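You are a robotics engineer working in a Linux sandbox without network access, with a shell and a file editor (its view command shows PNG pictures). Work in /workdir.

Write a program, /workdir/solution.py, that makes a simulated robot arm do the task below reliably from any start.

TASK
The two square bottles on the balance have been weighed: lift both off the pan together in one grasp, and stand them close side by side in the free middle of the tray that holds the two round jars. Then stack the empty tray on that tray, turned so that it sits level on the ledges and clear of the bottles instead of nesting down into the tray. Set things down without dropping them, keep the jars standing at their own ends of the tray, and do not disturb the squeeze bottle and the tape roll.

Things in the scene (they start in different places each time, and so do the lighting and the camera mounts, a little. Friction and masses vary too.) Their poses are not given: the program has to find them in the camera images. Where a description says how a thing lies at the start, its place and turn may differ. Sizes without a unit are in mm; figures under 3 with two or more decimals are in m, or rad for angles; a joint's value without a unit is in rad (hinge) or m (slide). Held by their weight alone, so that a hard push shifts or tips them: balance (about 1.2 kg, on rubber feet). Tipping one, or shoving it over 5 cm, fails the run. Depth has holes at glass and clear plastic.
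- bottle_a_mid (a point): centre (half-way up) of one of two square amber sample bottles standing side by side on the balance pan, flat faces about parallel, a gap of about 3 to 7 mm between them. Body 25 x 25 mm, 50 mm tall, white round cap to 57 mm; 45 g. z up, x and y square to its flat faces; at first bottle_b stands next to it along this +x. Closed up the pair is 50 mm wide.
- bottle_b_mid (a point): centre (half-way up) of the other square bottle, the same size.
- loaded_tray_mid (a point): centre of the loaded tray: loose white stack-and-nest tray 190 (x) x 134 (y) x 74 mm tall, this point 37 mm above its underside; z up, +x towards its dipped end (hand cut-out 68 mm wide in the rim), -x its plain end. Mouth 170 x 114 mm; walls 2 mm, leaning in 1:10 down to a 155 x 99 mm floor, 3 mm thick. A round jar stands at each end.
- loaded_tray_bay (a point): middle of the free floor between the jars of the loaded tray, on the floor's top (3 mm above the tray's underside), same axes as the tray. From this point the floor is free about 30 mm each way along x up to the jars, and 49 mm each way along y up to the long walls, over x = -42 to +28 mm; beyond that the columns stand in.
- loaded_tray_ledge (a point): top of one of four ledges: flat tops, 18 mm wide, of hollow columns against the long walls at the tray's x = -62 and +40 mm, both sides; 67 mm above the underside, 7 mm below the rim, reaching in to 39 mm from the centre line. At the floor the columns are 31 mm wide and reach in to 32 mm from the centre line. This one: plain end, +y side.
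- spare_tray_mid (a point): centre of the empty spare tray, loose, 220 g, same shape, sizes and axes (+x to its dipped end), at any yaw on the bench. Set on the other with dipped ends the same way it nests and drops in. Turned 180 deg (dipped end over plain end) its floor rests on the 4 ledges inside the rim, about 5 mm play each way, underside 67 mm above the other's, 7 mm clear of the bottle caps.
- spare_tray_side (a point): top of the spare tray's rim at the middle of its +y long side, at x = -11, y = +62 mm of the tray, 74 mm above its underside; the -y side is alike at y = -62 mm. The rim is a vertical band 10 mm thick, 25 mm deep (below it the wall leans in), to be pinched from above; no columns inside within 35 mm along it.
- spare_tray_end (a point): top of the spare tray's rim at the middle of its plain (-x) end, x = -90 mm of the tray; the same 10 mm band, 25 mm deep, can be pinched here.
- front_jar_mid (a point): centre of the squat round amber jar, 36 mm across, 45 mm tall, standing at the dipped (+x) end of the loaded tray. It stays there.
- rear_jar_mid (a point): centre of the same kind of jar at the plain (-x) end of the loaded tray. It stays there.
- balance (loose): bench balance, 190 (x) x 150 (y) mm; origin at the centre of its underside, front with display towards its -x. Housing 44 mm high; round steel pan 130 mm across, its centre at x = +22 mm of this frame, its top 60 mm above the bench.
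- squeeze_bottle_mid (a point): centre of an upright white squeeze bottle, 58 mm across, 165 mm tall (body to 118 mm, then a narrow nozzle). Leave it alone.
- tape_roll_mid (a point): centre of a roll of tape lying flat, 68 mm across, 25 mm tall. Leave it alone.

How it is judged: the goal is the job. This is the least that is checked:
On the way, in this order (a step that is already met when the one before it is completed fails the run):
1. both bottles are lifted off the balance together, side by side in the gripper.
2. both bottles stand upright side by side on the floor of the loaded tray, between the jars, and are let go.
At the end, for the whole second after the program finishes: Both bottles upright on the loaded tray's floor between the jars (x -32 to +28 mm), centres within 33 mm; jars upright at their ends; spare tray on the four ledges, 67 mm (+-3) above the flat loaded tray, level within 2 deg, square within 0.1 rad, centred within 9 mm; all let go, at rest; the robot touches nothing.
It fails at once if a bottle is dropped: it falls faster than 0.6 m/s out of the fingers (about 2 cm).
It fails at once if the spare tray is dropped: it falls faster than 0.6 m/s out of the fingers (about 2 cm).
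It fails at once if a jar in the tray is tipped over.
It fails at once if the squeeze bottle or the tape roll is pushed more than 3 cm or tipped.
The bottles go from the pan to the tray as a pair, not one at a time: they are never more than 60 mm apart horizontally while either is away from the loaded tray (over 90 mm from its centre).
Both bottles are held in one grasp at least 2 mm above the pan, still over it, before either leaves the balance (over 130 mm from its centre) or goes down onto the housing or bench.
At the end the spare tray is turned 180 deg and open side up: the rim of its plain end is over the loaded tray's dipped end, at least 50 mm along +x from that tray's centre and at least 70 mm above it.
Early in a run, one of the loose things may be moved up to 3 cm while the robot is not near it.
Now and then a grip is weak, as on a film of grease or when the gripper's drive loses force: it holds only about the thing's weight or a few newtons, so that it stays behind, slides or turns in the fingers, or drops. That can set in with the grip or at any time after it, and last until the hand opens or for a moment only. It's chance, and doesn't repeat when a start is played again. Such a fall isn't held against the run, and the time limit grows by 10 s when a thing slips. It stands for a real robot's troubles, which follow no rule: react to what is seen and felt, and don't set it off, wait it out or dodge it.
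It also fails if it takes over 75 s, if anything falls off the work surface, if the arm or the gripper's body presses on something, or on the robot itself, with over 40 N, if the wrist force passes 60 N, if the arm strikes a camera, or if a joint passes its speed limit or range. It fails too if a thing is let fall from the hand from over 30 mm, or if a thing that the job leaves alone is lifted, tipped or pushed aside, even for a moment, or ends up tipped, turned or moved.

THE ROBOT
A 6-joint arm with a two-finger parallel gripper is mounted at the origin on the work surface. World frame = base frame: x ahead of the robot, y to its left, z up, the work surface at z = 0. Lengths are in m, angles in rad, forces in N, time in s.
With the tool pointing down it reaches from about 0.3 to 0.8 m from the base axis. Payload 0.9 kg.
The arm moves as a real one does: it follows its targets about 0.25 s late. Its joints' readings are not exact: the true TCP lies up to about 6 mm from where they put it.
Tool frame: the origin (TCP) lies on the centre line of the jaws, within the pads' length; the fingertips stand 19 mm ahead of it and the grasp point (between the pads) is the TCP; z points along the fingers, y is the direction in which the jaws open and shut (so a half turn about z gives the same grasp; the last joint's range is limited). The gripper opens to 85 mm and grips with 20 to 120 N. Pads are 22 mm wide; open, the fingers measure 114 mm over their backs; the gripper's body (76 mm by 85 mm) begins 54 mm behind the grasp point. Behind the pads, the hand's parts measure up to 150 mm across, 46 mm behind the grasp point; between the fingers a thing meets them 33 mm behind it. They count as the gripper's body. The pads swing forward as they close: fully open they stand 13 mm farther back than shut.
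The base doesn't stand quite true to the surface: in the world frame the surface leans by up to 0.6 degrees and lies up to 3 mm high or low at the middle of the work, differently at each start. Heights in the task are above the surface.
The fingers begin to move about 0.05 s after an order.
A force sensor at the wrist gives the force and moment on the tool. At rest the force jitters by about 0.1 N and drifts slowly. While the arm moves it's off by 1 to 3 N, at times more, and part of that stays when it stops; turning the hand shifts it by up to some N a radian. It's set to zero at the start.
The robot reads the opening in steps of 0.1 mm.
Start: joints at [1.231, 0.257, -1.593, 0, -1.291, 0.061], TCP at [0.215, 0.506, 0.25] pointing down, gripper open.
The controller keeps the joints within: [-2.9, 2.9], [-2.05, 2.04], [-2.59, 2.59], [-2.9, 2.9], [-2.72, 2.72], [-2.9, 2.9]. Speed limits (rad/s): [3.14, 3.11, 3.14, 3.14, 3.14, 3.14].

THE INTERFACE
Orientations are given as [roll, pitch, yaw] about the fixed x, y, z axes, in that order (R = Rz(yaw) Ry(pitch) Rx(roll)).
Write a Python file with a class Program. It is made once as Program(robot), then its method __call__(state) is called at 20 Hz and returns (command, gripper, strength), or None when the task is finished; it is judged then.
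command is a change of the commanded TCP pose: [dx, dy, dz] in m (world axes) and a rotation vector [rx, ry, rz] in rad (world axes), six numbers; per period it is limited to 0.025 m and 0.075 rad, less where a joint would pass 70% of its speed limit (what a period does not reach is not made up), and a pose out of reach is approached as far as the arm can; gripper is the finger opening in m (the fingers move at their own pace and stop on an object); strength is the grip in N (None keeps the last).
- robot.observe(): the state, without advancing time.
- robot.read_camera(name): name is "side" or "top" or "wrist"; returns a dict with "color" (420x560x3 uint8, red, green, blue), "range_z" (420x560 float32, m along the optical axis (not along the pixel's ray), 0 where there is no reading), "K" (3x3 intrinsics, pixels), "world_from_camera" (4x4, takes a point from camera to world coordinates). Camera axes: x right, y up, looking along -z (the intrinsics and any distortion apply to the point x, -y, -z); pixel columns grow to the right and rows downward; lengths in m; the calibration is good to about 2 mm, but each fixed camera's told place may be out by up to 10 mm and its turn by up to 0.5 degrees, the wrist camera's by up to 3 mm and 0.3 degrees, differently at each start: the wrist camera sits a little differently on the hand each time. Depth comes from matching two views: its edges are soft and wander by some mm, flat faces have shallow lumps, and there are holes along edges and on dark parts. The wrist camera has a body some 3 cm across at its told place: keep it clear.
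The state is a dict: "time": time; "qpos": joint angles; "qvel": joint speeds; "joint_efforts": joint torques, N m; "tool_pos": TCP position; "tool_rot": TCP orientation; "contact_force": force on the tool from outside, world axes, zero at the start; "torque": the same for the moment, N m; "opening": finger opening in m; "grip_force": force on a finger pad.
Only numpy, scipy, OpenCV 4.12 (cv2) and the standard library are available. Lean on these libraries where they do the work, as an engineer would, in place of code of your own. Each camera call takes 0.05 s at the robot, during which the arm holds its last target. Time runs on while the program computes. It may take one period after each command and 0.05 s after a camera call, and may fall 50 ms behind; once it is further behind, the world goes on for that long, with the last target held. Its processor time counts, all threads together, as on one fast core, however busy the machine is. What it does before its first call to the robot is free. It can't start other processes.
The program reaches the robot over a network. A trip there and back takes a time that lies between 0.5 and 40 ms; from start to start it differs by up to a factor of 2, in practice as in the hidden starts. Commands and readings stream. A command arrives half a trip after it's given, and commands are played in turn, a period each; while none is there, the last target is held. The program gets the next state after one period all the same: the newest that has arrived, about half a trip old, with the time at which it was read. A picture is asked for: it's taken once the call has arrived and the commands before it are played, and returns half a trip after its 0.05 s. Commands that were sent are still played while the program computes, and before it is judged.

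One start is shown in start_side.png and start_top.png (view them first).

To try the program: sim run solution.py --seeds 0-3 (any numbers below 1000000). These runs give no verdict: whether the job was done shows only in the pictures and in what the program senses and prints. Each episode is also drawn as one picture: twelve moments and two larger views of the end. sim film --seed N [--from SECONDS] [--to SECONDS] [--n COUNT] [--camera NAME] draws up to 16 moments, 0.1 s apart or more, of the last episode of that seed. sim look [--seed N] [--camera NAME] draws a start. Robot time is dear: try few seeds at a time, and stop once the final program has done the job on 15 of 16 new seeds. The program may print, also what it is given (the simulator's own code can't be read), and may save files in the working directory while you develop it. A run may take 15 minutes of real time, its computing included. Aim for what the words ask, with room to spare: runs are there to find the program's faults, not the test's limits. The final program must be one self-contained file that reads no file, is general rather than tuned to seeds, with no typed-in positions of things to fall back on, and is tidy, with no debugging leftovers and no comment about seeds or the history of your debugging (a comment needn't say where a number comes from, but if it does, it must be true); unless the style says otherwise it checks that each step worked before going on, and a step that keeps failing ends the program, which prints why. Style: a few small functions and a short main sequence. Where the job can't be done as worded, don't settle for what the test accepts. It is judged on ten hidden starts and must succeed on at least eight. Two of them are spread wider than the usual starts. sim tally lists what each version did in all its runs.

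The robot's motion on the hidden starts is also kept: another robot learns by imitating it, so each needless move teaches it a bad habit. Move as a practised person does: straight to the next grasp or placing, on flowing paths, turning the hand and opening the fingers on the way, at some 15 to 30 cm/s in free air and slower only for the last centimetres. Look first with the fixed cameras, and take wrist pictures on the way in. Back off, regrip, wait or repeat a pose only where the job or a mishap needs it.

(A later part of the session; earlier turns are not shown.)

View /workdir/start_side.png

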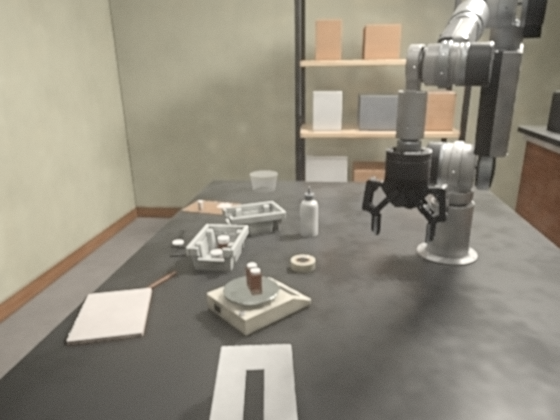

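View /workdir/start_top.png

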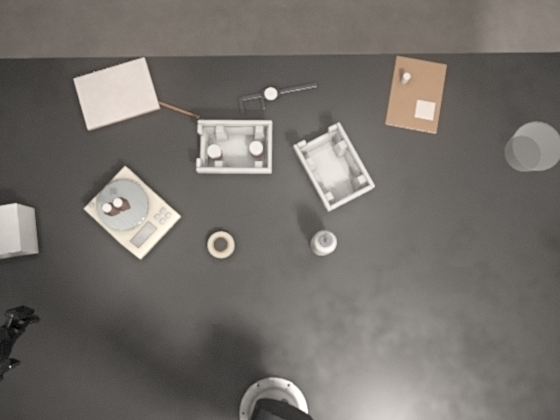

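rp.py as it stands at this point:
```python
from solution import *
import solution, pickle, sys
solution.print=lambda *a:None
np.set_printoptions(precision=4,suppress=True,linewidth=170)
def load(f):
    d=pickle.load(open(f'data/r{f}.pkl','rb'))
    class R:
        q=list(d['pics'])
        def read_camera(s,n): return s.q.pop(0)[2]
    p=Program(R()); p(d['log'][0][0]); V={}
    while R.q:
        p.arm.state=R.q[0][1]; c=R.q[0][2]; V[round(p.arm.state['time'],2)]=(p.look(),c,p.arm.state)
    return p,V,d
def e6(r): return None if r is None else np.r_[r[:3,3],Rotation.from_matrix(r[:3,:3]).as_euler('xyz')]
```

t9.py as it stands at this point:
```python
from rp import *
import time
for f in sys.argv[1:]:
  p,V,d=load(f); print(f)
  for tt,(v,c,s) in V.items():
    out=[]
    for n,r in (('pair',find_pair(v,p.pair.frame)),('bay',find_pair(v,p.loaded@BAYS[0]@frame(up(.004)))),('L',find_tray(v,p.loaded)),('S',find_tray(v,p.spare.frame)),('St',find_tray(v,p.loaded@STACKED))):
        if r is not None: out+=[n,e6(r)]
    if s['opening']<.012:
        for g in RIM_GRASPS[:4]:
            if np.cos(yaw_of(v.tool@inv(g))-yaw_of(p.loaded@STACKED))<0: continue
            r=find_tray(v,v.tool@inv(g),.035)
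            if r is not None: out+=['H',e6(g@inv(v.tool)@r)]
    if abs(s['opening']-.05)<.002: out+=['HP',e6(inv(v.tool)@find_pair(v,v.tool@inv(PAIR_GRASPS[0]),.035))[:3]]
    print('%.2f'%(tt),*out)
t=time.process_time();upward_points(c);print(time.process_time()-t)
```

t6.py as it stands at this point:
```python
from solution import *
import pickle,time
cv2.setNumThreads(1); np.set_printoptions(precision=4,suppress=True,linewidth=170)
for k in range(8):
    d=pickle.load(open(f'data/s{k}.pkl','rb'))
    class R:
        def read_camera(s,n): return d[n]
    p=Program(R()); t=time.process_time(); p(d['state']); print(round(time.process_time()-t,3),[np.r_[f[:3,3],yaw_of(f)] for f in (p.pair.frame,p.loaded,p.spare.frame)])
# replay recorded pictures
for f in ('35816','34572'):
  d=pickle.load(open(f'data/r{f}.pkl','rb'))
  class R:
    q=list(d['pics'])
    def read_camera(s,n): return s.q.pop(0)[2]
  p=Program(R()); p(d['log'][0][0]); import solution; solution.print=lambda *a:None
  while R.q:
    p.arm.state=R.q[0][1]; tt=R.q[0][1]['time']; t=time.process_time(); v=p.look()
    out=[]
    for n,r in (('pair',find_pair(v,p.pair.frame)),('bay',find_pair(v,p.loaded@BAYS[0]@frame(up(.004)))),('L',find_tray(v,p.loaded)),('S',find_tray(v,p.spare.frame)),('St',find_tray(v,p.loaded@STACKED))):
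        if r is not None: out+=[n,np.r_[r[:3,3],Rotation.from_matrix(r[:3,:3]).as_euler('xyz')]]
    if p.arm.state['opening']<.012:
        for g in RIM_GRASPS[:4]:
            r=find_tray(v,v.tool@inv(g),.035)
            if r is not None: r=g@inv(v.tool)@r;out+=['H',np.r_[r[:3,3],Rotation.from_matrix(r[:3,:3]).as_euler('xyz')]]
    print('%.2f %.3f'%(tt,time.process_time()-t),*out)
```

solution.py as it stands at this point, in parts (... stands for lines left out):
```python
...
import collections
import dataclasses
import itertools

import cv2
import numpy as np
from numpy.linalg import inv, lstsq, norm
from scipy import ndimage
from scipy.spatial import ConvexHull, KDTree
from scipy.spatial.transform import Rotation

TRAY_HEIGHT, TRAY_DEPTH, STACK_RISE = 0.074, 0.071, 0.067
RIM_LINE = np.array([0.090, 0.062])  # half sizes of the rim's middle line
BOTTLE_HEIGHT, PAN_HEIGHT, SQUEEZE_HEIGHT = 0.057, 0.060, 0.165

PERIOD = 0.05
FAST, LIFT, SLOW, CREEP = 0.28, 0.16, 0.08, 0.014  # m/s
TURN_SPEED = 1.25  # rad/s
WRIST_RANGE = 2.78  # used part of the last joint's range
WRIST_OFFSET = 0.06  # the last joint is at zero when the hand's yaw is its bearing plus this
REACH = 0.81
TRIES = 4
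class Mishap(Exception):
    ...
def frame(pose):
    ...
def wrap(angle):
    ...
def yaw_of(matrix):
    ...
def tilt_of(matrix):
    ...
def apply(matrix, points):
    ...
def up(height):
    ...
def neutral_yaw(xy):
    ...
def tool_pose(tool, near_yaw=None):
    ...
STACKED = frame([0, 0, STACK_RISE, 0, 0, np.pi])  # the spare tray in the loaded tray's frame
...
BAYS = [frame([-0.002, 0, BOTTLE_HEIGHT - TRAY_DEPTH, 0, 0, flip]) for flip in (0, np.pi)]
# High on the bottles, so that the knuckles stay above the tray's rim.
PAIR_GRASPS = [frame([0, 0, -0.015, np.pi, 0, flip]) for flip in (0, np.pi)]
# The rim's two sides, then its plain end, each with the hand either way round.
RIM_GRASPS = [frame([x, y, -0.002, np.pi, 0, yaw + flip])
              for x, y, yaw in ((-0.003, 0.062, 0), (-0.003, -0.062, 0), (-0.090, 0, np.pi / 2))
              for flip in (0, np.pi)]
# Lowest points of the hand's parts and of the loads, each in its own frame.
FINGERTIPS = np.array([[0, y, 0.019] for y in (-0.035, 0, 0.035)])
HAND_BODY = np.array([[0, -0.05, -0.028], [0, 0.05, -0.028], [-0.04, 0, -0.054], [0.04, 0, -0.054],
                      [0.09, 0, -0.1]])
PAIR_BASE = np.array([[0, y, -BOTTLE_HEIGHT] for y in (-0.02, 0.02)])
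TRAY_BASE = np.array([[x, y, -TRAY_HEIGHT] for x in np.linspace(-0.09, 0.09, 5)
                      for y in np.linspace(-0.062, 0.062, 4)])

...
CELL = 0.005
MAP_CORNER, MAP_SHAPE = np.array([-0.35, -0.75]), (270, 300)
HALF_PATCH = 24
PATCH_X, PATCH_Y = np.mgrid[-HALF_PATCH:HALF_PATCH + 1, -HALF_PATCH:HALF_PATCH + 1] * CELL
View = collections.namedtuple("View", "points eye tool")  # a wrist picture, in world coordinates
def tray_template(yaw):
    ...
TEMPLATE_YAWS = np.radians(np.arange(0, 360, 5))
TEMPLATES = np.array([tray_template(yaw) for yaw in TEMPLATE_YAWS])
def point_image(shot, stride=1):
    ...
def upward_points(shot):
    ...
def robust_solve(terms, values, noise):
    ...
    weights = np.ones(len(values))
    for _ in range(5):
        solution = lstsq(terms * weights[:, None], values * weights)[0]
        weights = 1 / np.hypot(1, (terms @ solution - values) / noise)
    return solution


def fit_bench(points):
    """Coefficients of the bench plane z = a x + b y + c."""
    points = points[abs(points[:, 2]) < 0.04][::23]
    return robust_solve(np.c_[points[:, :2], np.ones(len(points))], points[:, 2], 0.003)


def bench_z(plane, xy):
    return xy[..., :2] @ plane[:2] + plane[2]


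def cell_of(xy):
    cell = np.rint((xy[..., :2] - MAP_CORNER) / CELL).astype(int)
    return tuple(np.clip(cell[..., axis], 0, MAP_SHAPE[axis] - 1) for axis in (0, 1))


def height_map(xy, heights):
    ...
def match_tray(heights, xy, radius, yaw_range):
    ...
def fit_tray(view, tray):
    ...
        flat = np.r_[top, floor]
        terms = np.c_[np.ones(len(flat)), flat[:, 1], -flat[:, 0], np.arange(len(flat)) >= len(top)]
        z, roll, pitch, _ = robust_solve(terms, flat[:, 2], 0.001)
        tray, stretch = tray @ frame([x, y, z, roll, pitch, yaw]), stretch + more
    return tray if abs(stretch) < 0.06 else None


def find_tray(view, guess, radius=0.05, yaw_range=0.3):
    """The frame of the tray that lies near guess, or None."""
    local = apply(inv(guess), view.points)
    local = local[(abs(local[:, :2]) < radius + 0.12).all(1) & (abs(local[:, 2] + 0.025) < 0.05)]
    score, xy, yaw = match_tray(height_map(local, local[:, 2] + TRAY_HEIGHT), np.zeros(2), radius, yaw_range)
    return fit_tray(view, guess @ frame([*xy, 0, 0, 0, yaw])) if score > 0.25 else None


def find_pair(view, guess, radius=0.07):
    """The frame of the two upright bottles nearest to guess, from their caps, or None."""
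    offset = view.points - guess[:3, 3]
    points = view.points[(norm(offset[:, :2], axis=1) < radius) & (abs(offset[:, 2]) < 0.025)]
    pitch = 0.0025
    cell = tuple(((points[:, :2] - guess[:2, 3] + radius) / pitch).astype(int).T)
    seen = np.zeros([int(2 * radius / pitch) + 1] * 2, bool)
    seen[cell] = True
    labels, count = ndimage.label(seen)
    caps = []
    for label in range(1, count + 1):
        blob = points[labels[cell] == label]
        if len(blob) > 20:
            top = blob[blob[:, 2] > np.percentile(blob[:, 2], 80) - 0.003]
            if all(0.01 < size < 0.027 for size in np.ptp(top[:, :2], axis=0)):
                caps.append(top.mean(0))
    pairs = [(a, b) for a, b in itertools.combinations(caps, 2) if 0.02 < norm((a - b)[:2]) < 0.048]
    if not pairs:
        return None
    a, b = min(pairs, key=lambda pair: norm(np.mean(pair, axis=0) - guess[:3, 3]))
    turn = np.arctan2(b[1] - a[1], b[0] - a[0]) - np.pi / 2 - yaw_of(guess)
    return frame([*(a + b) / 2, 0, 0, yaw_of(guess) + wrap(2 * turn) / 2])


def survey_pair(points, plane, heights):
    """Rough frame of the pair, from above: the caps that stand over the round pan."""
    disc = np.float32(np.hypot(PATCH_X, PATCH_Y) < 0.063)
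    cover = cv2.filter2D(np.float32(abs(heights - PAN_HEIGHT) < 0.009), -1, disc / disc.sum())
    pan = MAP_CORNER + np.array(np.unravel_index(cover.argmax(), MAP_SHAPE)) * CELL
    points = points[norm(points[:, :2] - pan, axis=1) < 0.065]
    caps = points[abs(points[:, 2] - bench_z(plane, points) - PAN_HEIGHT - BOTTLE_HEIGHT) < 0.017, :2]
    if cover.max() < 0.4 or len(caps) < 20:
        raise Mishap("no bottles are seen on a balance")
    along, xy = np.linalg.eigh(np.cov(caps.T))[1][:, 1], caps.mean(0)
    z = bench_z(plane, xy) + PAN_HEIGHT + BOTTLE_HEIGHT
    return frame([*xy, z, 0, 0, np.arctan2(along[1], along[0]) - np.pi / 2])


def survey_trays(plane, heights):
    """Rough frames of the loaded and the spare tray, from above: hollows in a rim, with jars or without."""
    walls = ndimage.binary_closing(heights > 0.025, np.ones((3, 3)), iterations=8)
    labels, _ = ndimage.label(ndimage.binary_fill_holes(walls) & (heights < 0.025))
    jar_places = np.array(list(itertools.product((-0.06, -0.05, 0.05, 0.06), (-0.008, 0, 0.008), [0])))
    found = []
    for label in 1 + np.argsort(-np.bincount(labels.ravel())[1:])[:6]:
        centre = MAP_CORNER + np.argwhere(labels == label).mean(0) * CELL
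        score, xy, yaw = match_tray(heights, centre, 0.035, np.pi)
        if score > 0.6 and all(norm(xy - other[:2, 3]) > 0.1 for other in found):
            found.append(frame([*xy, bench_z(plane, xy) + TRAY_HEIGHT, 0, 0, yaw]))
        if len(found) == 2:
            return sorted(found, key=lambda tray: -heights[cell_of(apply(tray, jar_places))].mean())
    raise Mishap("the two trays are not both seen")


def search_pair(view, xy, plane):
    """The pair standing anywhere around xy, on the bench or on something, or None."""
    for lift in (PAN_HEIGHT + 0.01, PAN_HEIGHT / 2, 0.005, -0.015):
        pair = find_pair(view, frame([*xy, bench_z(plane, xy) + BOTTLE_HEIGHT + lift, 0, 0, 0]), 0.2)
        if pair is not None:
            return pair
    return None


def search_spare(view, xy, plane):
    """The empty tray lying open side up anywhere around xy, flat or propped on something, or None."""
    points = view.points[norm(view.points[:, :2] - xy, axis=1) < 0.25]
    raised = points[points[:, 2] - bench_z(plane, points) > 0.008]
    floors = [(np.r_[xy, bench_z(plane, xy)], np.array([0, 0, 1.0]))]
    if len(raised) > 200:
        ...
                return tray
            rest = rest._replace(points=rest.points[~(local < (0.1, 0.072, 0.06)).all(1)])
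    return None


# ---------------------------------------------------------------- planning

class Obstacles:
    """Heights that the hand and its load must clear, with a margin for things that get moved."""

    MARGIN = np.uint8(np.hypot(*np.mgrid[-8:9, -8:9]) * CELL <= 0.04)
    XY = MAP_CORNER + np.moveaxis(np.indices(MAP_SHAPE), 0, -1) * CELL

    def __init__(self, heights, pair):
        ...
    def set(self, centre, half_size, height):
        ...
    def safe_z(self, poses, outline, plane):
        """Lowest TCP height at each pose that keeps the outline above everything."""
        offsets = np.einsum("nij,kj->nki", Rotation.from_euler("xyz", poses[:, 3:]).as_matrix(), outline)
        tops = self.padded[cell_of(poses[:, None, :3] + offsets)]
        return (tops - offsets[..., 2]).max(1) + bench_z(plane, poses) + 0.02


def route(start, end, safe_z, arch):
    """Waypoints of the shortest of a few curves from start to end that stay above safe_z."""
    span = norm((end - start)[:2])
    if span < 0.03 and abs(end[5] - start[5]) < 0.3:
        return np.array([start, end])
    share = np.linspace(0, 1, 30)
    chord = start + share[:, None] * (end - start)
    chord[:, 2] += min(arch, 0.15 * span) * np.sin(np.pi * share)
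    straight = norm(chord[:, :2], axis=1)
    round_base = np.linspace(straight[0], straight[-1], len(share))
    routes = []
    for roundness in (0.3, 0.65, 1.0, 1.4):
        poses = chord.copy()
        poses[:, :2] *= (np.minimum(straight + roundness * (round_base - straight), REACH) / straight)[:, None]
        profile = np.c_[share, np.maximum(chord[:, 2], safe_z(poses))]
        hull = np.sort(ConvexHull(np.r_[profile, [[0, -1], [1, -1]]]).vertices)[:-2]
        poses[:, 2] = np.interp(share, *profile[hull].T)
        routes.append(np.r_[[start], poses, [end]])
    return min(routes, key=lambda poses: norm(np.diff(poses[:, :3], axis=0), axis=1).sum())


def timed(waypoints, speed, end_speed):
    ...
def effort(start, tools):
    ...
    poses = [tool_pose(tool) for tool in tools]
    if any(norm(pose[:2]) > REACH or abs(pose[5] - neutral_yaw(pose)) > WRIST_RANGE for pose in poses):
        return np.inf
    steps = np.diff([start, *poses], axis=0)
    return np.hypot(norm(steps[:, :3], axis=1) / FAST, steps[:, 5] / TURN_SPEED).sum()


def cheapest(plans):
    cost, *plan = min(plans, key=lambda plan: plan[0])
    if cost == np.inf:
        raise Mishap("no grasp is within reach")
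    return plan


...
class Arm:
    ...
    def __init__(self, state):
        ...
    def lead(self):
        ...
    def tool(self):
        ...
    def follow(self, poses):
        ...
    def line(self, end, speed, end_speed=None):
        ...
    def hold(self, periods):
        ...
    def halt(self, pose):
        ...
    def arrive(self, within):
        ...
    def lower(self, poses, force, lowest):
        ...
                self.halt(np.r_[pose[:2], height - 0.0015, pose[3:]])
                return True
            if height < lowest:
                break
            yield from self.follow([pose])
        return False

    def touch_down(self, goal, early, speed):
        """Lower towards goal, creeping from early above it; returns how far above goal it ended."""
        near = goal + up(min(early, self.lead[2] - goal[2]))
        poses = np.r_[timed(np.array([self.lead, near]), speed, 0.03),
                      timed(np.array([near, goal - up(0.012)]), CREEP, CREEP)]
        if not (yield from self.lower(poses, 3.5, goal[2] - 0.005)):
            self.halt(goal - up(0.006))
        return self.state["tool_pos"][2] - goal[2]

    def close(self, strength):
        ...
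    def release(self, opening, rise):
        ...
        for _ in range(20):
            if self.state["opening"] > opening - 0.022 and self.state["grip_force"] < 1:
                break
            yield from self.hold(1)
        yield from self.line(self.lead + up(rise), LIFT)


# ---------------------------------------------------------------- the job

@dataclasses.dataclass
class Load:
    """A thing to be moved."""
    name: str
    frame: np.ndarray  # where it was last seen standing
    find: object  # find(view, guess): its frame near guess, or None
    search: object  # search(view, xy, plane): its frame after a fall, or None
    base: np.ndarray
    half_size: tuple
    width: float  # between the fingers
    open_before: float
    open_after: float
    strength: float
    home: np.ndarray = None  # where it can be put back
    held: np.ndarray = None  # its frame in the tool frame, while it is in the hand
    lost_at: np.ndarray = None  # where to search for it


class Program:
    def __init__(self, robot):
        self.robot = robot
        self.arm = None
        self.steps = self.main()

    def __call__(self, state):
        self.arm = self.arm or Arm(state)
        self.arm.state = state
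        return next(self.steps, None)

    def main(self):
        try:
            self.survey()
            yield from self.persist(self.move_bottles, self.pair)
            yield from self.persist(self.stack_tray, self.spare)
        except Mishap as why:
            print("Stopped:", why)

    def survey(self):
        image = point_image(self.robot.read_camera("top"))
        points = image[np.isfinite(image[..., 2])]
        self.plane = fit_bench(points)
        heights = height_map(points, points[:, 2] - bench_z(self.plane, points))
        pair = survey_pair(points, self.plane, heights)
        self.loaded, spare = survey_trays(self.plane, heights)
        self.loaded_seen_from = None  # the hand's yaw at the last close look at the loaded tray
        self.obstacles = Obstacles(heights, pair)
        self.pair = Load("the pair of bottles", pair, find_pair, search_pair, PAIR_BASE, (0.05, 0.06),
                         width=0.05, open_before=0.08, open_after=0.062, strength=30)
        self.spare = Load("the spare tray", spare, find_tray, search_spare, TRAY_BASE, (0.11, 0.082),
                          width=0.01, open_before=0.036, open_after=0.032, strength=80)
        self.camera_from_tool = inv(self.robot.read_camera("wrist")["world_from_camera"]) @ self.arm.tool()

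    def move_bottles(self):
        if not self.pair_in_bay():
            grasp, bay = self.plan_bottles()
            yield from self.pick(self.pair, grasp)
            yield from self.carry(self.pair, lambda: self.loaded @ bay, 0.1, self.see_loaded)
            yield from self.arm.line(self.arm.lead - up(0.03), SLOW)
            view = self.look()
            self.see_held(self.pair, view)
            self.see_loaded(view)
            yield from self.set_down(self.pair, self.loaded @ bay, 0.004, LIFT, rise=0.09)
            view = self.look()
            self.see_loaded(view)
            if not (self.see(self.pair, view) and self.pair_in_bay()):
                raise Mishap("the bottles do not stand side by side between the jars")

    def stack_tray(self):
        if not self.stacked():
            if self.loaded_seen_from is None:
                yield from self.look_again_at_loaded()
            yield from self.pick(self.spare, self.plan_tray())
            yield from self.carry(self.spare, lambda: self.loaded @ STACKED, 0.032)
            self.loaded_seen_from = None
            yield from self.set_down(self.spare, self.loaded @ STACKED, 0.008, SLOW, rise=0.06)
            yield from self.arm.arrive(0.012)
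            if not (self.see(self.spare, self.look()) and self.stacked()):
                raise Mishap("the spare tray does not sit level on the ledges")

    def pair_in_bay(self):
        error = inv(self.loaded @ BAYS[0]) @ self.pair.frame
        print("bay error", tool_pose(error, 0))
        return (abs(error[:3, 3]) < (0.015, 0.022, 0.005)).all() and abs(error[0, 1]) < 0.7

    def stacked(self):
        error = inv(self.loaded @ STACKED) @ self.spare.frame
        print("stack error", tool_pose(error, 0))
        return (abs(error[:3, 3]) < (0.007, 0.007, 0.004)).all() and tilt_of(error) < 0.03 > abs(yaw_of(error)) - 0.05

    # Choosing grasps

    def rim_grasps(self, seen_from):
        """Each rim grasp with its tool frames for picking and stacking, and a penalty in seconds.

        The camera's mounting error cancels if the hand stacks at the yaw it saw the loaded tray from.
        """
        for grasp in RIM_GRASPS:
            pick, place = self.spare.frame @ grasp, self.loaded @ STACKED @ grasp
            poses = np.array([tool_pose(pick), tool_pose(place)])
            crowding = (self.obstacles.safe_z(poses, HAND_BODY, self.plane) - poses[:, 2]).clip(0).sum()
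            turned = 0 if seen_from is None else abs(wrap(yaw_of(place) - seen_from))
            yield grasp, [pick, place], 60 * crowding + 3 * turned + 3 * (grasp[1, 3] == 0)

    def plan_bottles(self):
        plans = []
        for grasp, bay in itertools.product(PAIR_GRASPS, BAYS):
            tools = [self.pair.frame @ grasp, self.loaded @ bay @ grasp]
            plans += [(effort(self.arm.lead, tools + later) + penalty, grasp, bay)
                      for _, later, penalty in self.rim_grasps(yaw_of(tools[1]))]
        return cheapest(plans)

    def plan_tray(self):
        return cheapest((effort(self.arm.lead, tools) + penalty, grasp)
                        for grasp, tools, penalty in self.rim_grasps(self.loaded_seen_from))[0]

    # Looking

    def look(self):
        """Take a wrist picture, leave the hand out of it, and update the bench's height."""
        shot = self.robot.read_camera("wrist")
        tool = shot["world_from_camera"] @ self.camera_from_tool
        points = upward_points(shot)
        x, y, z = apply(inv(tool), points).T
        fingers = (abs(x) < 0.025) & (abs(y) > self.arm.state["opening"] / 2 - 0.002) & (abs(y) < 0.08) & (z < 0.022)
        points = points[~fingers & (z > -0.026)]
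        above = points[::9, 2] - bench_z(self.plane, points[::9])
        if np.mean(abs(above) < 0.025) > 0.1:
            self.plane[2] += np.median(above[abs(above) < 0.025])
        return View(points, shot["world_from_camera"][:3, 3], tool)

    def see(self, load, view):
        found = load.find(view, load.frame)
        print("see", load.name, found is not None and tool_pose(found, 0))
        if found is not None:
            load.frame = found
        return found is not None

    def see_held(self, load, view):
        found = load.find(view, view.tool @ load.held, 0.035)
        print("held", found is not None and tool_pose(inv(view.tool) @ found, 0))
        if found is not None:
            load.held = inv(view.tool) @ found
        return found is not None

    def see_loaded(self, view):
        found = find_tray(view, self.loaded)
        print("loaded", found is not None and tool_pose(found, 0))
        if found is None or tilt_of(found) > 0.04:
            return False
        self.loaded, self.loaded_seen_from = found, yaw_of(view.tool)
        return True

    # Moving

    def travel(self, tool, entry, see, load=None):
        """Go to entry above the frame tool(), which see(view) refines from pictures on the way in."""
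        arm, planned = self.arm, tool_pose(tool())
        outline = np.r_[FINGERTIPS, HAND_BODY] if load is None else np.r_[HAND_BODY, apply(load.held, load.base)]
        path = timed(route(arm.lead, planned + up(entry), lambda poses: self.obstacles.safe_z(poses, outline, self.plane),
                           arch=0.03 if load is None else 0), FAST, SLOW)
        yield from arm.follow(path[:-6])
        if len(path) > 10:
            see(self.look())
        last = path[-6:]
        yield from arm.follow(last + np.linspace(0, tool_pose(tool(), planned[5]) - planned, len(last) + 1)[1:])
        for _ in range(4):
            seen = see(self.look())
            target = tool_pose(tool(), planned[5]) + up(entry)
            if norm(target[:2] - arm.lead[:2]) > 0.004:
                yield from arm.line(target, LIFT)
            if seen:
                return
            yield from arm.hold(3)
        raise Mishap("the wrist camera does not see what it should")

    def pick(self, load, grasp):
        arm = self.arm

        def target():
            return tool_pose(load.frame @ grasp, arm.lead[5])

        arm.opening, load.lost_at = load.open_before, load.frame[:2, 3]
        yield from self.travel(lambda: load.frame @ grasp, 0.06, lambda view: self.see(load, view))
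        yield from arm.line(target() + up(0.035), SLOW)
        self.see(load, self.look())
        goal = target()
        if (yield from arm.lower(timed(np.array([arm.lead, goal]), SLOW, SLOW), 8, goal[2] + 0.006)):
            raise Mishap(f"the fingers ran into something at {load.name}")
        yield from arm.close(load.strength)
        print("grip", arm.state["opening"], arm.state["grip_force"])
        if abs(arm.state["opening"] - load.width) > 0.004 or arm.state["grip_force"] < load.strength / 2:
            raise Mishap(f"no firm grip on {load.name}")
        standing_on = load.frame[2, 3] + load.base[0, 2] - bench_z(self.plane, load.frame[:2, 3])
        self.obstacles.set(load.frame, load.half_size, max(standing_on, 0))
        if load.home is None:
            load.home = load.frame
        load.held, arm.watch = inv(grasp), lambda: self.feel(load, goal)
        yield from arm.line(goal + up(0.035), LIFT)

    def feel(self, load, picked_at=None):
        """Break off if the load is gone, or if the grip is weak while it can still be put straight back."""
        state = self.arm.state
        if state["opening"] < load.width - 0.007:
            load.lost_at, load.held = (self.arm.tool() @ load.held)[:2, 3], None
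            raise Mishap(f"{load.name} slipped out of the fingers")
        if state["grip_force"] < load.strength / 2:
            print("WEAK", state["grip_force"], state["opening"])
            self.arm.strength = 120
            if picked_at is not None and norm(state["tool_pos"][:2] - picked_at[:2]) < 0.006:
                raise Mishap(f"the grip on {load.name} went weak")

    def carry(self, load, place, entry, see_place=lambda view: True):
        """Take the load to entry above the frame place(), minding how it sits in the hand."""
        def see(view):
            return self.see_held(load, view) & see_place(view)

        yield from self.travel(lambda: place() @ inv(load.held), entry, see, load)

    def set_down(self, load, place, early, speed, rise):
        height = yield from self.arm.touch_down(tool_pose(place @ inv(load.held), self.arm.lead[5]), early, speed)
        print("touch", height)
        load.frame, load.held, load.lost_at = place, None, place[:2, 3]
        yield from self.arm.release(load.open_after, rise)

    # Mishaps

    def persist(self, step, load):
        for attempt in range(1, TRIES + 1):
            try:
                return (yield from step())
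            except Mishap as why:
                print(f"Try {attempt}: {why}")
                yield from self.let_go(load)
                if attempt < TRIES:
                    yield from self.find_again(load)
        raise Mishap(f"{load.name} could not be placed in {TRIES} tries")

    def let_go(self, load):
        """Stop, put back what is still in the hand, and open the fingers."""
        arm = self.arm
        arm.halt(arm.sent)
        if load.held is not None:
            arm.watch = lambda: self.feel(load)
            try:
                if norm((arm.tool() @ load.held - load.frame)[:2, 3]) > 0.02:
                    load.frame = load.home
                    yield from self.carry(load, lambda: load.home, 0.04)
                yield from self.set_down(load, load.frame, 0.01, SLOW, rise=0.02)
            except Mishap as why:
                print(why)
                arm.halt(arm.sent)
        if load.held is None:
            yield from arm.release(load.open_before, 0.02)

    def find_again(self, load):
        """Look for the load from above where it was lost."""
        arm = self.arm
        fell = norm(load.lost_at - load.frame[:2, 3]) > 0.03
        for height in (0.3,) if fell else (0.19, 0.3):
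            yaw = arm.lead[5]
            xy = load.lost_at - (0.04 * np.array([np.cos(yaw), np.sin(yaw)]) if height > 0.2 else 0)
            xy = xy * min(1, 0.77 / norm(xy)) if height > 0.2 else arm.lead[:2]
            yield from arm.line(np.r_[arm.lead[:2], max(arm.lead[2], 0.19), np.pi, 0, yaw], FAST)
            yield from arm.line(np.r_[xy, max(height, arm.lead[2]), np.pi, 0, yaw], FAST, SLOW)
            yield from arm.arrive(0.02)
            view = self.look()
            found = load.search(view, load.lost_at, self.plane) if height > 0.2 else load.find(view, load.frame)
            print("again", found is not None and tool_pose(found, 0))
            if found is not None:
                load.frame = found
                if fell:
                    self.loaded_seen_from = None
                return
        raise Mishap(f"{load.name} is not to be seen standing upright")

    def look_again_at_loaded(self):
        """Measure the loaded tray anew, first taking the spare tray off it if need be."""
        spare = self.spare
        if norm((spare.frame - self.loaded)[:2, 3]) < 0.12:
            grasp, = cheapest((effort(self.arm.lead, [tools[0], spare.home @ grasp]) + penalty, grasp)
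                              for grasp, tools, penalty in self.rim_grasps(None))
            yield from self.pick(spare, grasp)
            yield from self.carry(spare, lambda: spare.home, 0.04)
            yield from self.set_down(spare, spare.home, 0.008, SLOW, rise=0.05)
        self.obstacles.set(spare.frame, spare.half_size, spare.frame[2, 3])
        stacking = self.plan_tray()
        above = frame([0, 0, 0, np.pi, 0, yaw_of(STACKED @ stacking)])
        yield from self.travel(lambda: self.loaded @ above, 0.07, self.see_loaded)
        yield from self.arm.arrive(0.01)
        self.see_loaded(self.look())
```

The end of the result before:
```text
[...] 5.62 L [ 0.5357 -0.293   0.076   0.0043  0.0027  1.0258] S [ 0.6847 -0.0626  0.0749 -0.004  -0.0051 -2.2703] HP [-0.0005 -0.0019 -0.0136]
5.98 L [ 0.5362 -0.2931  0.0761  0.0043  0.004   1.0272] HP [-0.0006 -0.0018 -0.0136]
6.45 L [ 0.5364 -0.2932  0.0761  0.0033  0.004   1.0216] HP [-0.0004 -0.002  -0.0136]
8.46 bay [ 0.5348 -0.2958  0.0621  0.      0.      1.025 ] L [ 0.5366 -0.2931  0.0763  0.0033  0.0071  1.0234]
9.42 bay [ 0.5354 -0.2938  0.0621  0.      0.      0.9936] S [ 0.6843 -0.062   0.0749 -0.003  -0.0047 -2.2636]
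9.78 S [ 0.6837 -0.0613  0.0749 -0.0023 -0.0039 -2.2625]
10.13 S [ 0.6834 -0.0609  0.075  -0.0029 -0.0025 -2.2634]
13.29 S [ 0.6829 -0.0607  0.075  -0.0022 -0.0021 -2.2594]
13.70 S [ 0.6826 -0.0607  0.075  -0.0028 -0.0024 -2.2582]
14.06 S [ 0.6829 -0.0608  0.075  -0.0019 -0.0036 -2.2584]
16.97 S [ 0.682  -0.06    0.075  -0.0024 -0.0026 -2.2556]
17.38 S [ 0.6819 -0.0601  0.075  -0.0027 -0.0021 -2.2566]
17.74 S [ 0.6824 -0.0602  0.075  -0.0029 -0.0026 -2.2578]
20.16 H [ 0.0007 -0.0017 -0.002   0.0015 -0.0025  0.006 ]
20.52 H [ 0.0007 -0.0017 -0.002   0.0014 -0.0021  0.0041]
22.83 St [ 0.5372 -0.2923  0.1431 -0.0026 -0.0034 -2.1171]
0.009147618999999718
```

```bash
cd /workdir; python3 - <<'E'
s=open('solution.py').read()
def rep(a,b,n=1):
    global s
    assert s.count(a)>=1,a
    s=s.replace(a,b)
def span(a,b,new):
    global s
    i=s.index(a); j=s.index(b,i) if b else len(s); s=s[:i]+new+s[j:]
rep("from scipy.spatial import ConvexHull, KDTree","from scipy.spatial import ConvexHull, KDTree, distance")
rep("def find_tray(view, guess, radius=0.05","def find_tray(view, guess, radius=0.06")
rep("def find_pair(view, guess, radius=0.07","def find_pair(view, guess, radius=0.08")
span("        if len(blob) > 20:","    pairs = [",'''        top = blob[blob[:, 2] > np.percentile(blob[:, 2], 80) - 0.003]
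        if len(top) > 15 and all(0.0034 < spread < 0.006 for spread in np.linalg.eigvalsh(np.cov(top.T))[1:] ** 0.5):
            caps.append(top.mean(0))
''')
span("class Obstacles:","def route(",'''class Bench:
    """The bench plane and a map of the heights of what stands on it."""

    XY = MAP_CORNER + np.moveaxis(np.indices(MAP_SHAPE), 0, -1) * CELL
    MARGIN = np.uint8(np.hypot(*np.mgrid[-8:9, -8:9]) * CELL <= 0.04)

    def __init__(self, image):
        points = image[abs(image[..., 2]) < 0.04][::23]
        self.plane = robust_solve(np.c_[points[:, :2], np.ones(len(points))], points[:, 2], 0.003)
        self.offset = 0.0  # the wrist camera's correction to the plane
        self.heights = np.zeros(MAP_SHAPE, np.float32)

    def z(self, xy):
        return xy[..., :2] @ self.plane[:2] + self.plane[2] + self.offset

    def update(self, image, hand):
        """Take in a top picture, except for what the arm hides."""
        heights = image[..., 2] - self.z(image) + self.offset
        arm = (heights > 0.19) | ((norm(image[..., :2] - hand[:2], axis=2) < 0.11) & (heights > hand[2] - 0.04))
        clear = np.isfinite(heights) & ~ndimage.binary_dilation(arm, iterations=5)
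        cells = cell_of(image[clear])
        self.heights[cells] = height_map(image[clear], heights[clear])[cells]

    def correct(self, points):
        above = points[::9, 2] - self.z(points[::9])
        if np.mean(abs(above) < 0.025) > 0.1:
            self.offset += np.median(above[abs(above) < 0.025])

    def within(self, centre, half_size):
        return (abs((self.XY - centre[:2, 3]) @ centre[:2, :2]) < half_size).all(-1)

    def obstacles(self):
        """The map with the squeeze bottle at its full height, for its nozzle is too thin to show."""
        labels, _ = ndimage.label(self.heights > 0.1)
        bulky = (np.bincount(labels.ravel())[labels] * CELL ** 2 > 0.0015) & (labels > 0)
        return np.maximum(self.heights, np.float32(bulky * SQUEEZE_HEIGHT))

    def gap(self, points, skip):
        """Least sideways distance from the points to anything as high as they are, but for the cells skip."""
        heights = self.obstacles()
        cells = (heights > 0.04) & ~skip
        in_the_way = heights[cells] > (points[:, 2] - self.z(points))[:, None] - 0.01
        return distance.cdist(points[:, :2], self.XY[cells])[in_the_way].min(initial=1.0)

    def clearance(self, outline):
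        """A function of tool poses: the lowest TCP heights that keep the outline well above everything."""
        padded = cv2.dilate(self.obstacles(), self.MARGIN)

        def safe_z(poses):
            offsets = np.einsum("nij,kj->nki", Rotation.from_euler("xyz", poses[:, 3:]).as_matrix(), outline)
            tops = padded[cell_of(poses[:, None, :3] + offsets)]
            return (tops - offsets[..., 2]).max(1) + self.z(poses) + 0.02

        return safe_z


''')
span("def fit_bench","def cell_of","")
rep("        return np.array([start, end])\n    share","        return np.array([start, start + up(max(end[2] - start[2], 0)), end])\n    share")
rep("def survey_pair(points, plane, heights):","def survey_pair(bench, image):")
rep("np.float32(abs(heights - PAN_HEIGHT)","np.float32(abs(bench.heights - PAN_HEIGHT)")
rep("points = points[norm(points[:, :2] - pan, axis=1) < 0.065]","points = image[norm(image[..., :2] - pan, axis=2) < 0.065]")
rep("def survey_trays(plane, heights):","def survey_trays(bench):")
rep("    walls = ndimage","    heights = bench.heights\n    walls = ndimage")
rep("(view, xy, plane)","(view, xy, bench)")
rep("bench_z(plane, ","bench.z(")
span("    def touch_down","# ---------------------------------------------------------------- the job",'''    def touch_down(self, goal, early, speed, force):
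        """Lower towards goal, creeping from early above it, until something pushes back with force."""
        near = goal + up(min(early, self.lead[2] - goal[2]))
        poses = np.r_[timed(np.array([self.lead, near]), speed, 0.03),
                      timed(np.array([near, goal - up(0.012)]), CREEP, CREEP)]
        if not (yield from self.lower(poses, force, goal[2] - 0.005)):
            self.halt(goal - up(0.006))
        print("touch", self.state["tool_pos"][2] - goal[2])

    def wait_for(self, condition):
        for _ in range(16):
            if condition(self.state):
                return
            yield from self.hold(1)


''')
span("@dataclasses.dataclass","",'''@dataclasses.dataclass
class Load:
    """A thing to be moved."""
    name: str
    frame: np.ndarray  # where it last stood
    find: object  # find(view, guess): its frame near guess, or None
    search: object  # search(view, xy, bench): its frame after a fall, or None
    base: np.ndarray
    half_size: tuple  # of its patch on the height map
    width: float  # between the fingers
    open_before: float
    open_after: float
    strength: float
    home: np.ndarray = None  # where it was first picked up
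    held: np.ndarray = None  # its frame in the tool frame, while it is in the hand
    fell_at: np.ndarray = None


class Program:
    def __init__(self, robot):
        self.robot = robot
        self.arm = None
        self.steps = self.main()

    def __call__(self, state):
        self.arm = self.arm or Arm(state)
        self.arm.state = state
        return next(self.steps, None)

    def main(self):
        try:
            self.survey()
            yield from self.persist(self.move_bottles, self.pair)
            yield from self.persist(self.stack_tray, self.spare)
        except Mishap as why:
            print("Stopped:", why)

    def survey(self):
        image = point_image(self.robot.read_camera("top"))
        self.bench = Bench(image)
        self.bench.update(image, self.arm.lead)
        self.loaded, spare = survey_trays(self.bench)
        self.loaded_seen_from = None  # the hand's yaw at the last close look at the loaded tray
        self.pair = Load("the pair of bottles", survey_pair(self.bench, image), find_pair, search_pair, PAIR_BASE,
                         half_size=(0.035, 0.05), width=0.05, open_before=0.08, open_after=0.062, strength=25)
        self.spare = Load("the spare tray", spare, find_tray, search_spare, TRAY_BASE,
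                          half_size=(0.11, 0.082), width=0.01, open_before=0.036, open_after=0.032, strength=60)
        self.camera_from_tool = inv(self.robot.read_camera("wrist")["world_from_camera"]) @ self.arm.tool()

    def move_bottles(self):
        if self.pair_in_bay():
            return
        grasp, bay = self.plan_bottles()
        yield from self.pick(self.pair, grasp)
        yield from self.carry(self.pair, lambda: self.loaded @ bay, 0.1, self.see_pair_and_loaded)
        yield from self.arm.line(self.arm.lead - up(0.03), SLOW)
        self.see_pair_and_loaded(self.look())
        yield from self.touch_down(self.pair, self.loaded @ bay, 0.004, LIFT)
        yield from self.release(self.pair, 0.09)
        view = self.look()
        self.see_loaded(view)
        if not (self.see(self.pair, view) and self.pair_in_bay()):
            raise Mishap("the bottles do not stand side by side between the jars")

    def stack_tray(self):
        if self.stacked():
            return
        if self.loaded_seen_from is None:
            yield from self.measure_loaded_again()
        yield from self.pick(self.spare, self.plan_tray())
        yield from self.carry(self.spare, lambda: self.loaded @ STACKED, 0.032,
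                              lambda view: self.see_held(self.spare, view))
        self.loaded_seen_from = None
        yield from self.touch_down(self.spare, self.loaded @ STACKED, 0.007, SLOW)
        yield from self.release(self.spare, 0.06)
        yield from self.arm.arrive(0.012)
        if not (self.see(self.spare, self.look()) and self.stacked()):
            raise Mishap("the spare tray does not sit level on the ledges")

    def pair_in_bay(self):
        error = inv(self.loaded @ BAYS[0]) @ self.pair.frame
        print("bay error", tool_pose(error, 0))
        return (abs(error[:3, 3]) < (0.015, 0.022, 0.005)).all() and abs(error[0, 1]) < 0.7

    def stacked(self):
        error = inv(self.loaded @ STACKED) @ self.spare.frame
        print("stack error", tool_pose(error, 0))
        return ((abs(error[:3, 3]) < (0.007, 0.007, 0.003)).all()
                and tilt_of(error) < 0.03 and abs(yaw_of(error)) < 0.08)

    # Choosing grasps

    def rim_grasps(self, destination):
        """Each rim grasp, its tool frames for picking and placing, and a penalty in seconds for a tight spot."""
        itself = self.bench.within(self.spare.frame, self.spare.half_size)
        for grasp in RIM_GRASPS:
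            tools = [self.spare.frame @ grasp, destination @ grasp]
            gap = self.bench.gap(np.concatenate([apply(tool, HAND) for tool in tools]), itself)
            by_the_end = grasp[1, 3] == 0
            yield grasp, tools, 400 * max(0.03 - gap, 0) + 3 * by_the_end

    def plan_bottles(self):
        """The grasp and bay that make for the shortest job, the tray's move included."""
        plans, rim_grasps = [], list(self.rim_grasps(self.loaded @ STACKED))
        for grasp, bay in itertools.product(PAIR_GRASPS, BAYS):
            tools = [self.pair.frame @ grasp, self.loaded @ bay @ grasp]
            plans += [(effort(self.arm.lead, tools + later) + penalty + mismatch(later[1], yaw_of(tools[1])),
                       grasp, bay) for _, later, penalty in rim_grasps]
        return cheapest(plans)

    def plan_tray(self, destination=None):
        seen_from = self.loaded_seen_from
        destination = self.loaded @ STACKED if destination is None else destination
        return cheapest((effort(self.arm.lead, tools) + penalty + mismatch(tools[1], seen_from), grasp)
                        for grasp, tools, penalty in self.rim_grasps(destination))[0]

    # Looking

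    def look(self):
        """Take a wrist picture and leave the hand out of it."""
        shot = self.robot.read_camera("wrist")
        tool = shot["world_from_camera"] @ self.camera_from_tool
        points = upward_points(shot)
        x, y, z = apply(inv(tool), points).T
        fingers = (abs(x) < 0.025) & (abs(y) > self.arm.state["opening"] / 2 - 0.002) & (abs(y) < 0.08) & (z < 0.022)
        points = points[~fingers & (z > -0.026)]
        self.bench.correct(points)
        return View(points, shot["world_from_camera"][:3, 3], tool)

    def look_from_top(self):
        """Catch up with things that have been moved since the survey."""
        self.bench.update(point_image(self.robot.read_camera("top")), self.arm.lead)
        if self.spare.home is None:
            score, xy, yaw = match_tray(self.bench.heights, self.spare.frame[:2, 3], 0.04, np.pi)
            print("top", score, xy - self.spare.frame[:2, 3], wrap(yaw - yaw_of(self.spare.frame)))
            if score > 0.75:
                self.spare.frame = frame([*xy, self.bench.z(xy) + TRAY_HEIGHT, 0, 0, yaw])

    def see(self, load, view):
        found = load.find(view, load.frame)
        print("see", load.name, found is not None and tool_pose(found, 0))
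        if found is not None:
            load.frame = found
        return found is not None

    def see_held(self, load, view):
        found = load.find(view, view.tool @ load.held, 0.035)
        print("held", found is not None and tool_pose(inv(view.tool) @ found, 0))
        if found is not None:
            load.held = inv(view.tool) @ found
        return found is not None

    def see_loaded(self, view):
        found = find_tray(view, self.loaded)
        print("loaded", found is not None and tool_pose(found, 0))
        if found is None or tilt_of(found) > 0.04:
            return False
        self.loaded, self.loaded_seen_from = found, yaw_of(view.tool)
        return True

    def see_pair_and_loaded(self, view):
        return all([self.see_held(self.pair, view), self.see_loaded(view)])

    # Moving

    def travel(self, tool, entry, see, outline=HAND, arch=0.03):
        """Go to entry above the frame tool(), which see(view) refines from pictures on the way in."""
        arm, planned = self.arm, tool_pose(tool())
        path = timed(route(arm.lead, planned + up(entry), self.bench.clearance(outline), arch), FAST, SLOW)
        if len(path) > 10:
            yield from arm.follow(path[:-6])
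            see(self.look())
            path = path[-6:] + np.linspace(0, tool_pose(tool(), planned[5]) - planned, 7)[1:]
        yield from arm.follow(path)
        for _ in range(5):
            if see(self.look()):
                target = tool_pose(tool(), planned[5]) + up(entry)
                if norm(target[:2] - arm.lead[:2]) > 0.004:
                    yield from arm.line(target, LIFT)
                return
            yield from arm.hold(3)
        raise Mishap("the wrist camera does not see what it should")

    def pick(self, load, grasp):
        arm = self.arm

        def target():
            return tool_pose(load.frame @ grasp, arm.lead[5])

        arm.opening = load.open_before
        if (abs(target() - arm.lead) > (0.005, 0.005, 0.04, 0.1, 0.1, 0.1)).any():
            yield from self.travel(lambda: load.frame @ grasp, 0.06, lambda view: self.see(load, view))
            yield from arm.line(target() + up(0.035), SLOW)
            self.see(load, self.look())
        goal = target()
        if (yield from arm.lower(timed(np.array([arm.lead, goal]), SLOW, SLOW), 8, goal[2] + 0.006)):
            raise Mishap(f"the fingers ran into something beside {load.name}")
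        arm.halt(goal)
        load.home = load.frame if load.home is None else load.home
        arm.opening, arm.strength = 0.0, load.strength
        yield from arm.hold(1)
        self.look_from_top()
        yield from arm.wait_for(lambda state: state["grip_force"] > 0.8 * load.strength)
        print("grip", arm.state["opening"], arm.state["grip_force"])
        if abs(arm.state["opening"] - load.width) > 0.004 or arm.state["grip_force"] < 0.7 * load.strength:
            raise Mishap(f"no firm grip on {load.name}")
        self.mark(load, present=False)
        load.held, arm.watch = inv(grasp), lambda: self.feel(load, goal)
        yield from arm.line(goal + up(0.035), LIFT)

    def mark(self, load, present):
        """Put the load on the height map or take it off."""
        height = load.frame[2, 3] - self.bench.z(load.frame[:2, 3]) + (0 if present else load.base[0, 2])
        patch = self.bench.within(load.frame, load.half_size)
        self.bench.heights[patch] = (np.maximum if present else np.minimum)(self.bench.heights[patch], height)

    def feel(self, load, picked_at=None):
        """Break off if the load is gone, or if the grip is weak while the load can still go straight back."""
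        state = self.arm.state
        if state["opening"] < load.width - 0.007:
            load.fell_at, load.held = (self.arm.tool() @ load.held)[:2, 3], None
            raise Mishap(f"{load.name} slipped out of the fingers")
        if state["grip_force"] < 0.7 * load.strength:
            print("WEAK", state["grip_force"], state["opening"])
            if picked_at is not None and norm(state["tool_pos"][:2] - picked_at[:2]) < 0.008:
                raise Mishap(f"the grip on {load.name} went weak")

    def carry(self, load, place, entry, see=lambda view: True):
        outline = np.r_[HAND, apply(load.held, load.base)]
        yield from self.travel(lambda: place() @ inv(load.held), entry, see, outline, arch=0)

    def touch_down(self, load, place, early, speed, force=3.5):
        yield from self.arm.touch_down(tool_pose(place @ inv(load.held), self.arm.lead[5]), early, speed, force)
        load.frame = place

    def release(self, load, rise):
        arm = self.arm
        arm.watch, arm.opening, load.held = None, load.open_after, None
        yield from arm.hold(1)
        self.look_from_top()
        yield from arm.wait_for(lambda state: state["opening"] > load.width + 0.002)
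        yield from arm.line(arm.lead + up(rise), LIFT)

    # Mishaps

    def persist(self, step, load):
        for attempt in range(1, TRIES + 1):
            try:
                return (yield from step())
            except Mishap as why:
                print(f"Try {attempt}: {why}")
                self.arm.halt(self.arm.sent)
                yield from self.put_back(load)
                yield from self.find_again(load)
        raise Mishap(f"{load.name} could not be placed in {TRIES} tries")

    def put_back(self, load):
        """Set the load down if it is still in the hand, and open the fingers."""
        arm = self.arm
        if load.held is not None:
            arm.watch = lambda: self.feel(load)
            moved = (arm.tool() @ load.held - load.frame)[:3, 3]
            try:
                if norm(moved[:2]) > 0.02:
                    yield from self.carry(load, lambda: load.home, 0.06)
                    yield from self.touch_down(load, load.home, 0.04, SLOW, force=6)
                elif moved[2] > 0.004:
                    yield from self.touch_down(load, load.frame, 0.015, SLOW, force=6)
            except Mishap as why:
                print(why)
                arm.halt(arm.sent)
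        arm.watch, arm.opening, load.held = None, load.open_after, None
        yield from arm.hold(8)

    def find_again(self, load):
        """Look for the load where it stood or, failing that, from high above where it fell."""
        arm = self.arm
        xy, load.fell_at = load.frame[:2, 3] if load.fell_at is None else load.fell_at, None
        if norm(xy - load.frame[:2, 3]) > 0.05 or not self.see(load, self.look()):
            yaw = arm.lead[5]
            over = xy - 0.03 * np.array([np.cos(yaw), np.sin(yaw)])
            yield from arm.line(arm.lead + up(max(0.21 - arm.lead[2], 0)), FAST)
            yield from arm.line(np.r_[over * min(1, 0.77 / norm(over)), 0.3, np.pi, 0, yaw], FAST, SLOW)
            yield from arm.arrive(0.01)
            found = load.search(self.look(), xy, self.bench)
            print("search", found is not None and tool_pose(found, 0))
            if found is None:
                raise Mishap(f"{load.name} is not to be seen standing upright")
            load.frame = found
            if norm((found - self.loaded)[:2, 3]) < 0.24:
                self.loaded_seen_from = None
        self.mark(load, present=True)

    def measure_loaded_again(self):
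        """Look at the loaded tray from close by, first taking the spare tray off it if need be."""
        spare = self.spare
        propped = spare.frame[2, 3] - self.bench.z(spare.frame[:2, 3]) > TRAY_HEIGHT + 0.01
        if propped and norm((spare.frame - self.loaded)[:2, 3]) < 0.2:
            yield from self.pick(spare, self.plan_tray(spare.home))
            yield from self.carry(spare, lambda: spare.home, 0.04, lambda view: self.see_held(spare, view))
            yield from self.touch_down(spare, spare.home, 0.007, SLOW)
            yield from self.release(spare, 0.04)
            self.mark(spare, present=True)
        above = frame([0, 0, 0, np.pi, 0, yaw_of(STACKED @ self.plan_tray())])
        yield from self.travel(lambda: self.loaded @ above, 0.07, self.see_loaded)
        yield from self.arm.arrive(0.01)
        self.see_loaded(self.look())
''')
rep('''def cheapest(''','''def mismatch(tool, seen_from):
    """Penalty in seconds for stacking at another yaw than the one the loaded tray was seen from.

    At the same yaw the wrist camera's mounting error cancels between the two trays.
    """
    return 0 if seen_from is None else 3 * abs(wrap(yaw_of(tool) - seen_from))


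def cheapest(''')
span("FINGERTIPS =","PAIR_BASE",'''HAND = np.array([[0, -0.033, 0.019], [0, 0, 0.019], [0, 0.033, 0.019],  # fingertips
                 [0, -0.053, -0.028], [0, 0.053, -0.028],  # knuckles
                 [-0.04, 0, -0.054], [0.04, 0, -0.054], [0.09, 0, -0.1]])  # body and camera
''')
open('solution.py','w').write(s)
E
cat > t6.py <<'E'
from rp import *
import time,glob
for k in range(8):
    d=pickle.load(open(f'data/s{k}.pkl','rb'))
    class R:
        def read_camera(s,n): return d[n]
    p=Program(R()); t=time.process_time(); p(d['state']); t=time.process_time()-t
    t2=time.process_time(); p.look_from_top(); t2=time.process_time()-t2
    lab,n=ndimage.label(p.bench.heights>.1)
    print(round(t,3),round(t2,3),[np.r_[f[:2,3],yaw_of(f)] for f in (p.pair.frame,p.loaded,p.spare.frame)],np.bincount(lab.ravel())[1:],[round(float(x[2]),1) for x in p.rim_grasps(p.loaded@STACKED)])
E
OMP_NUM_THREADS=1 python3 t6.py; OMP_NUM_THREADS=1 python3 t9.py 35067 34824 | cut -c1-100
```

```text
0.263 0.138 [array([ 0.5767, -0.293 , -0.128 ]), array([0.65  , 0.23  , 2.0071]), array([ 0.58  , -0.085 ,  2.4435])] [87 18 20] [0.0, 0.0, 0.0, 0.0, 3.0, 3.0]
0.152 0.056 [array([0.5834, 0.3398, 0.3336]), array([ 0.605 , -0.215 ,  1.8326]), array([0.485 , 0.03  , 0.8727])] [82 17 20] [10.6, 10.6, 0.0, 0.0, 3.0, 3.0]
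0.142 0.058 [array([ 0.6421, -0.0493,  0.7671]), array([ 0.595 ,  0.28  , -0.3491]), array([ 0.46  , -0.37  ,  2.9671])] [ 1 80 18 18] [0.0, 0.0, 0.0, 0.0, 3.0, 3.0]
0.145 0.059 [array([0.5578, 0.2315, 0.0203]), array([ 0.53  , -0.285 ,  1.0472]), array([ 0.655 , -0.045 , -2.2689])] [104  19  21] [0.0, 0.0, 0.0, 0.0, 3.0, 3.0]
0.144 0.057 [array([ 0.5489, -0.0098,  0.6211]), array([ 0.625 ,  0.245 , -0.6109]), array([ 0.46  , -0.345 , -1.6581])] [89 18 18] [0.0, 0.0, 0.0, 0.0, 3.0, 3.0]
0.147 0.059 [array([ 0.481 , -0.3135,  0.7148]), array([0.605 , 0.015 , 1.7453]), array([ 0.395 ,  0.38  , -2.0071])] [86 16 18] [0.0, 0.0, 0.0, 0.0, 3.0, 3.0]
0.15 0.058 [array([ 0.6503, -0.2204, -0.0086]), array([ 0.535 , -0.02  , -1.5708]), array([ 0.445 ,  0.22  , -0.3491])] [83 18 22] [0.0, 0.0, 1.9, 1.9, 3.0, 3.0]
0.144 0.057 [array([ 0.5818, -0.2304,  0.9989]), array([ 0.485 ,  0.315 , -0.6981]), array([0.605 , 0.015 , 2.9671])] [86 17 19] [0.0, 0.0, 0.0, 0.0, 3.0, 3.0]
35067
1.63 pair [0.5798 0.3507 0.1207 0.     0.     0.3856]
1.99 pair [0.581  0.3508 0.1207 0.     0.     0.3768]
2.36 pair [0.5815 0.3505 0.1209 0.     0.     0.3821]
5.82 L [ 0.6054 -0.2023  0.0755 -0.0186 -0.0008  1.8166] HP [-0.0008  0.0001 -0.0137]
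6.17 L [ 0.6057 -0.2021  0.0759 -0.0182 -0.0006  1.8176] HP [-0.0007  0.0002 -0.0136]
6.63 L [ 0.606  -0.2025  0.076  -0.017   0.0006  1.819 ] HP [-0.0008  0.0002 -0.0136]
8.65 bay [ 0.6085 -0.2038  0.062   0.      0.      1.8225] L [ 0.606  -0.2024  0.076  -0.0184 -0.001
10.16 bay [ 0.6081 -0.2014  0.0617  0.      0.      1.7872] L [ 0.6054 -0.2018  0.0756 -0.016  -0.00
10.52 bay [ 0.6078 -0.2001  0.0614  0.      0.      1.7915] L [ 0.6048 -0.2012  0.0755 -0.015  -0.00
10.88 L [ 0.6034 -0.1981  0.0754 -0.0162 -0.0007  1.8077] S [ 0.5073  0.0325  0.0752 -0.0074 -0.0116
13.99 bay [ 0.6084 -0.2025  0.0622  0.      0.      1.7972] L [ 0.6061 -0.2029  0.0759 -0.0167 -0.00
14.35 L [ 0.6063 -0.2028  0.0763 -0.0185 -0.0035  1.8134] H [-0.0013  0.     -0.0018 -0.0029  0.0028
16.67 St [ 0.6077 -0.2015  0.1432  0.017  -0.0014 -1.3122]
34824
2.63 pair [ 0.6332 -0.0482  0.1184  0.      0.      0.6977] L [ 0.5896  0.2765  0.0767  0.009  -0.00
3.00
3.36 pair [ 0.6344 -0.0481  0.1183  0.      0.      0.7094]
5.82 L [ 0.5838  0.2814  0.0766  0.0062 -0.0069 -0.3527] HP [-0.0013  0.0003 -0.0138]
6.17 L [ 0.5826  0.2822  0.077   0.0084 -0.0034 -0.3524] HP [-0.0012  0.0005 -0.0139]
6.73 L [ 0.5813  0.2827  0.077   0.01   -0.0041 -0.3536] HP [-0.0013  0.0004 -0.0138]
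8.75 bay [ 0.58    0.284   0.0631  0.      0.     -0.3703] L [ 0.581   0.2824  0.0772  0.0095 -0.002
10.86 S [ 0.4654 -0.3562  0.0722 -0.0038  0.0075  2.9754]
11.22 S [ 0.466  -0.3575  0.0722 -0.0055  0.0068  2.9791]
11.58 S [ 0.4663 -0.3579  0.0722 -0.004   0.0069  2.9778]
15.49 bay [ 0.5814  0.283   0.0628  0.      0.     -0.3545] L [ 0.5829  0.2806  0.0767  0.0113 -0.00
15.85 H [ 0.0003  0.0004 -0.0018 -0.0021 -0.0029 -0.0015]
18.16 St [ 0.5814  0.2816  0.144  -0.0101  0.0038  2.7923]
0.009117279999999894
```

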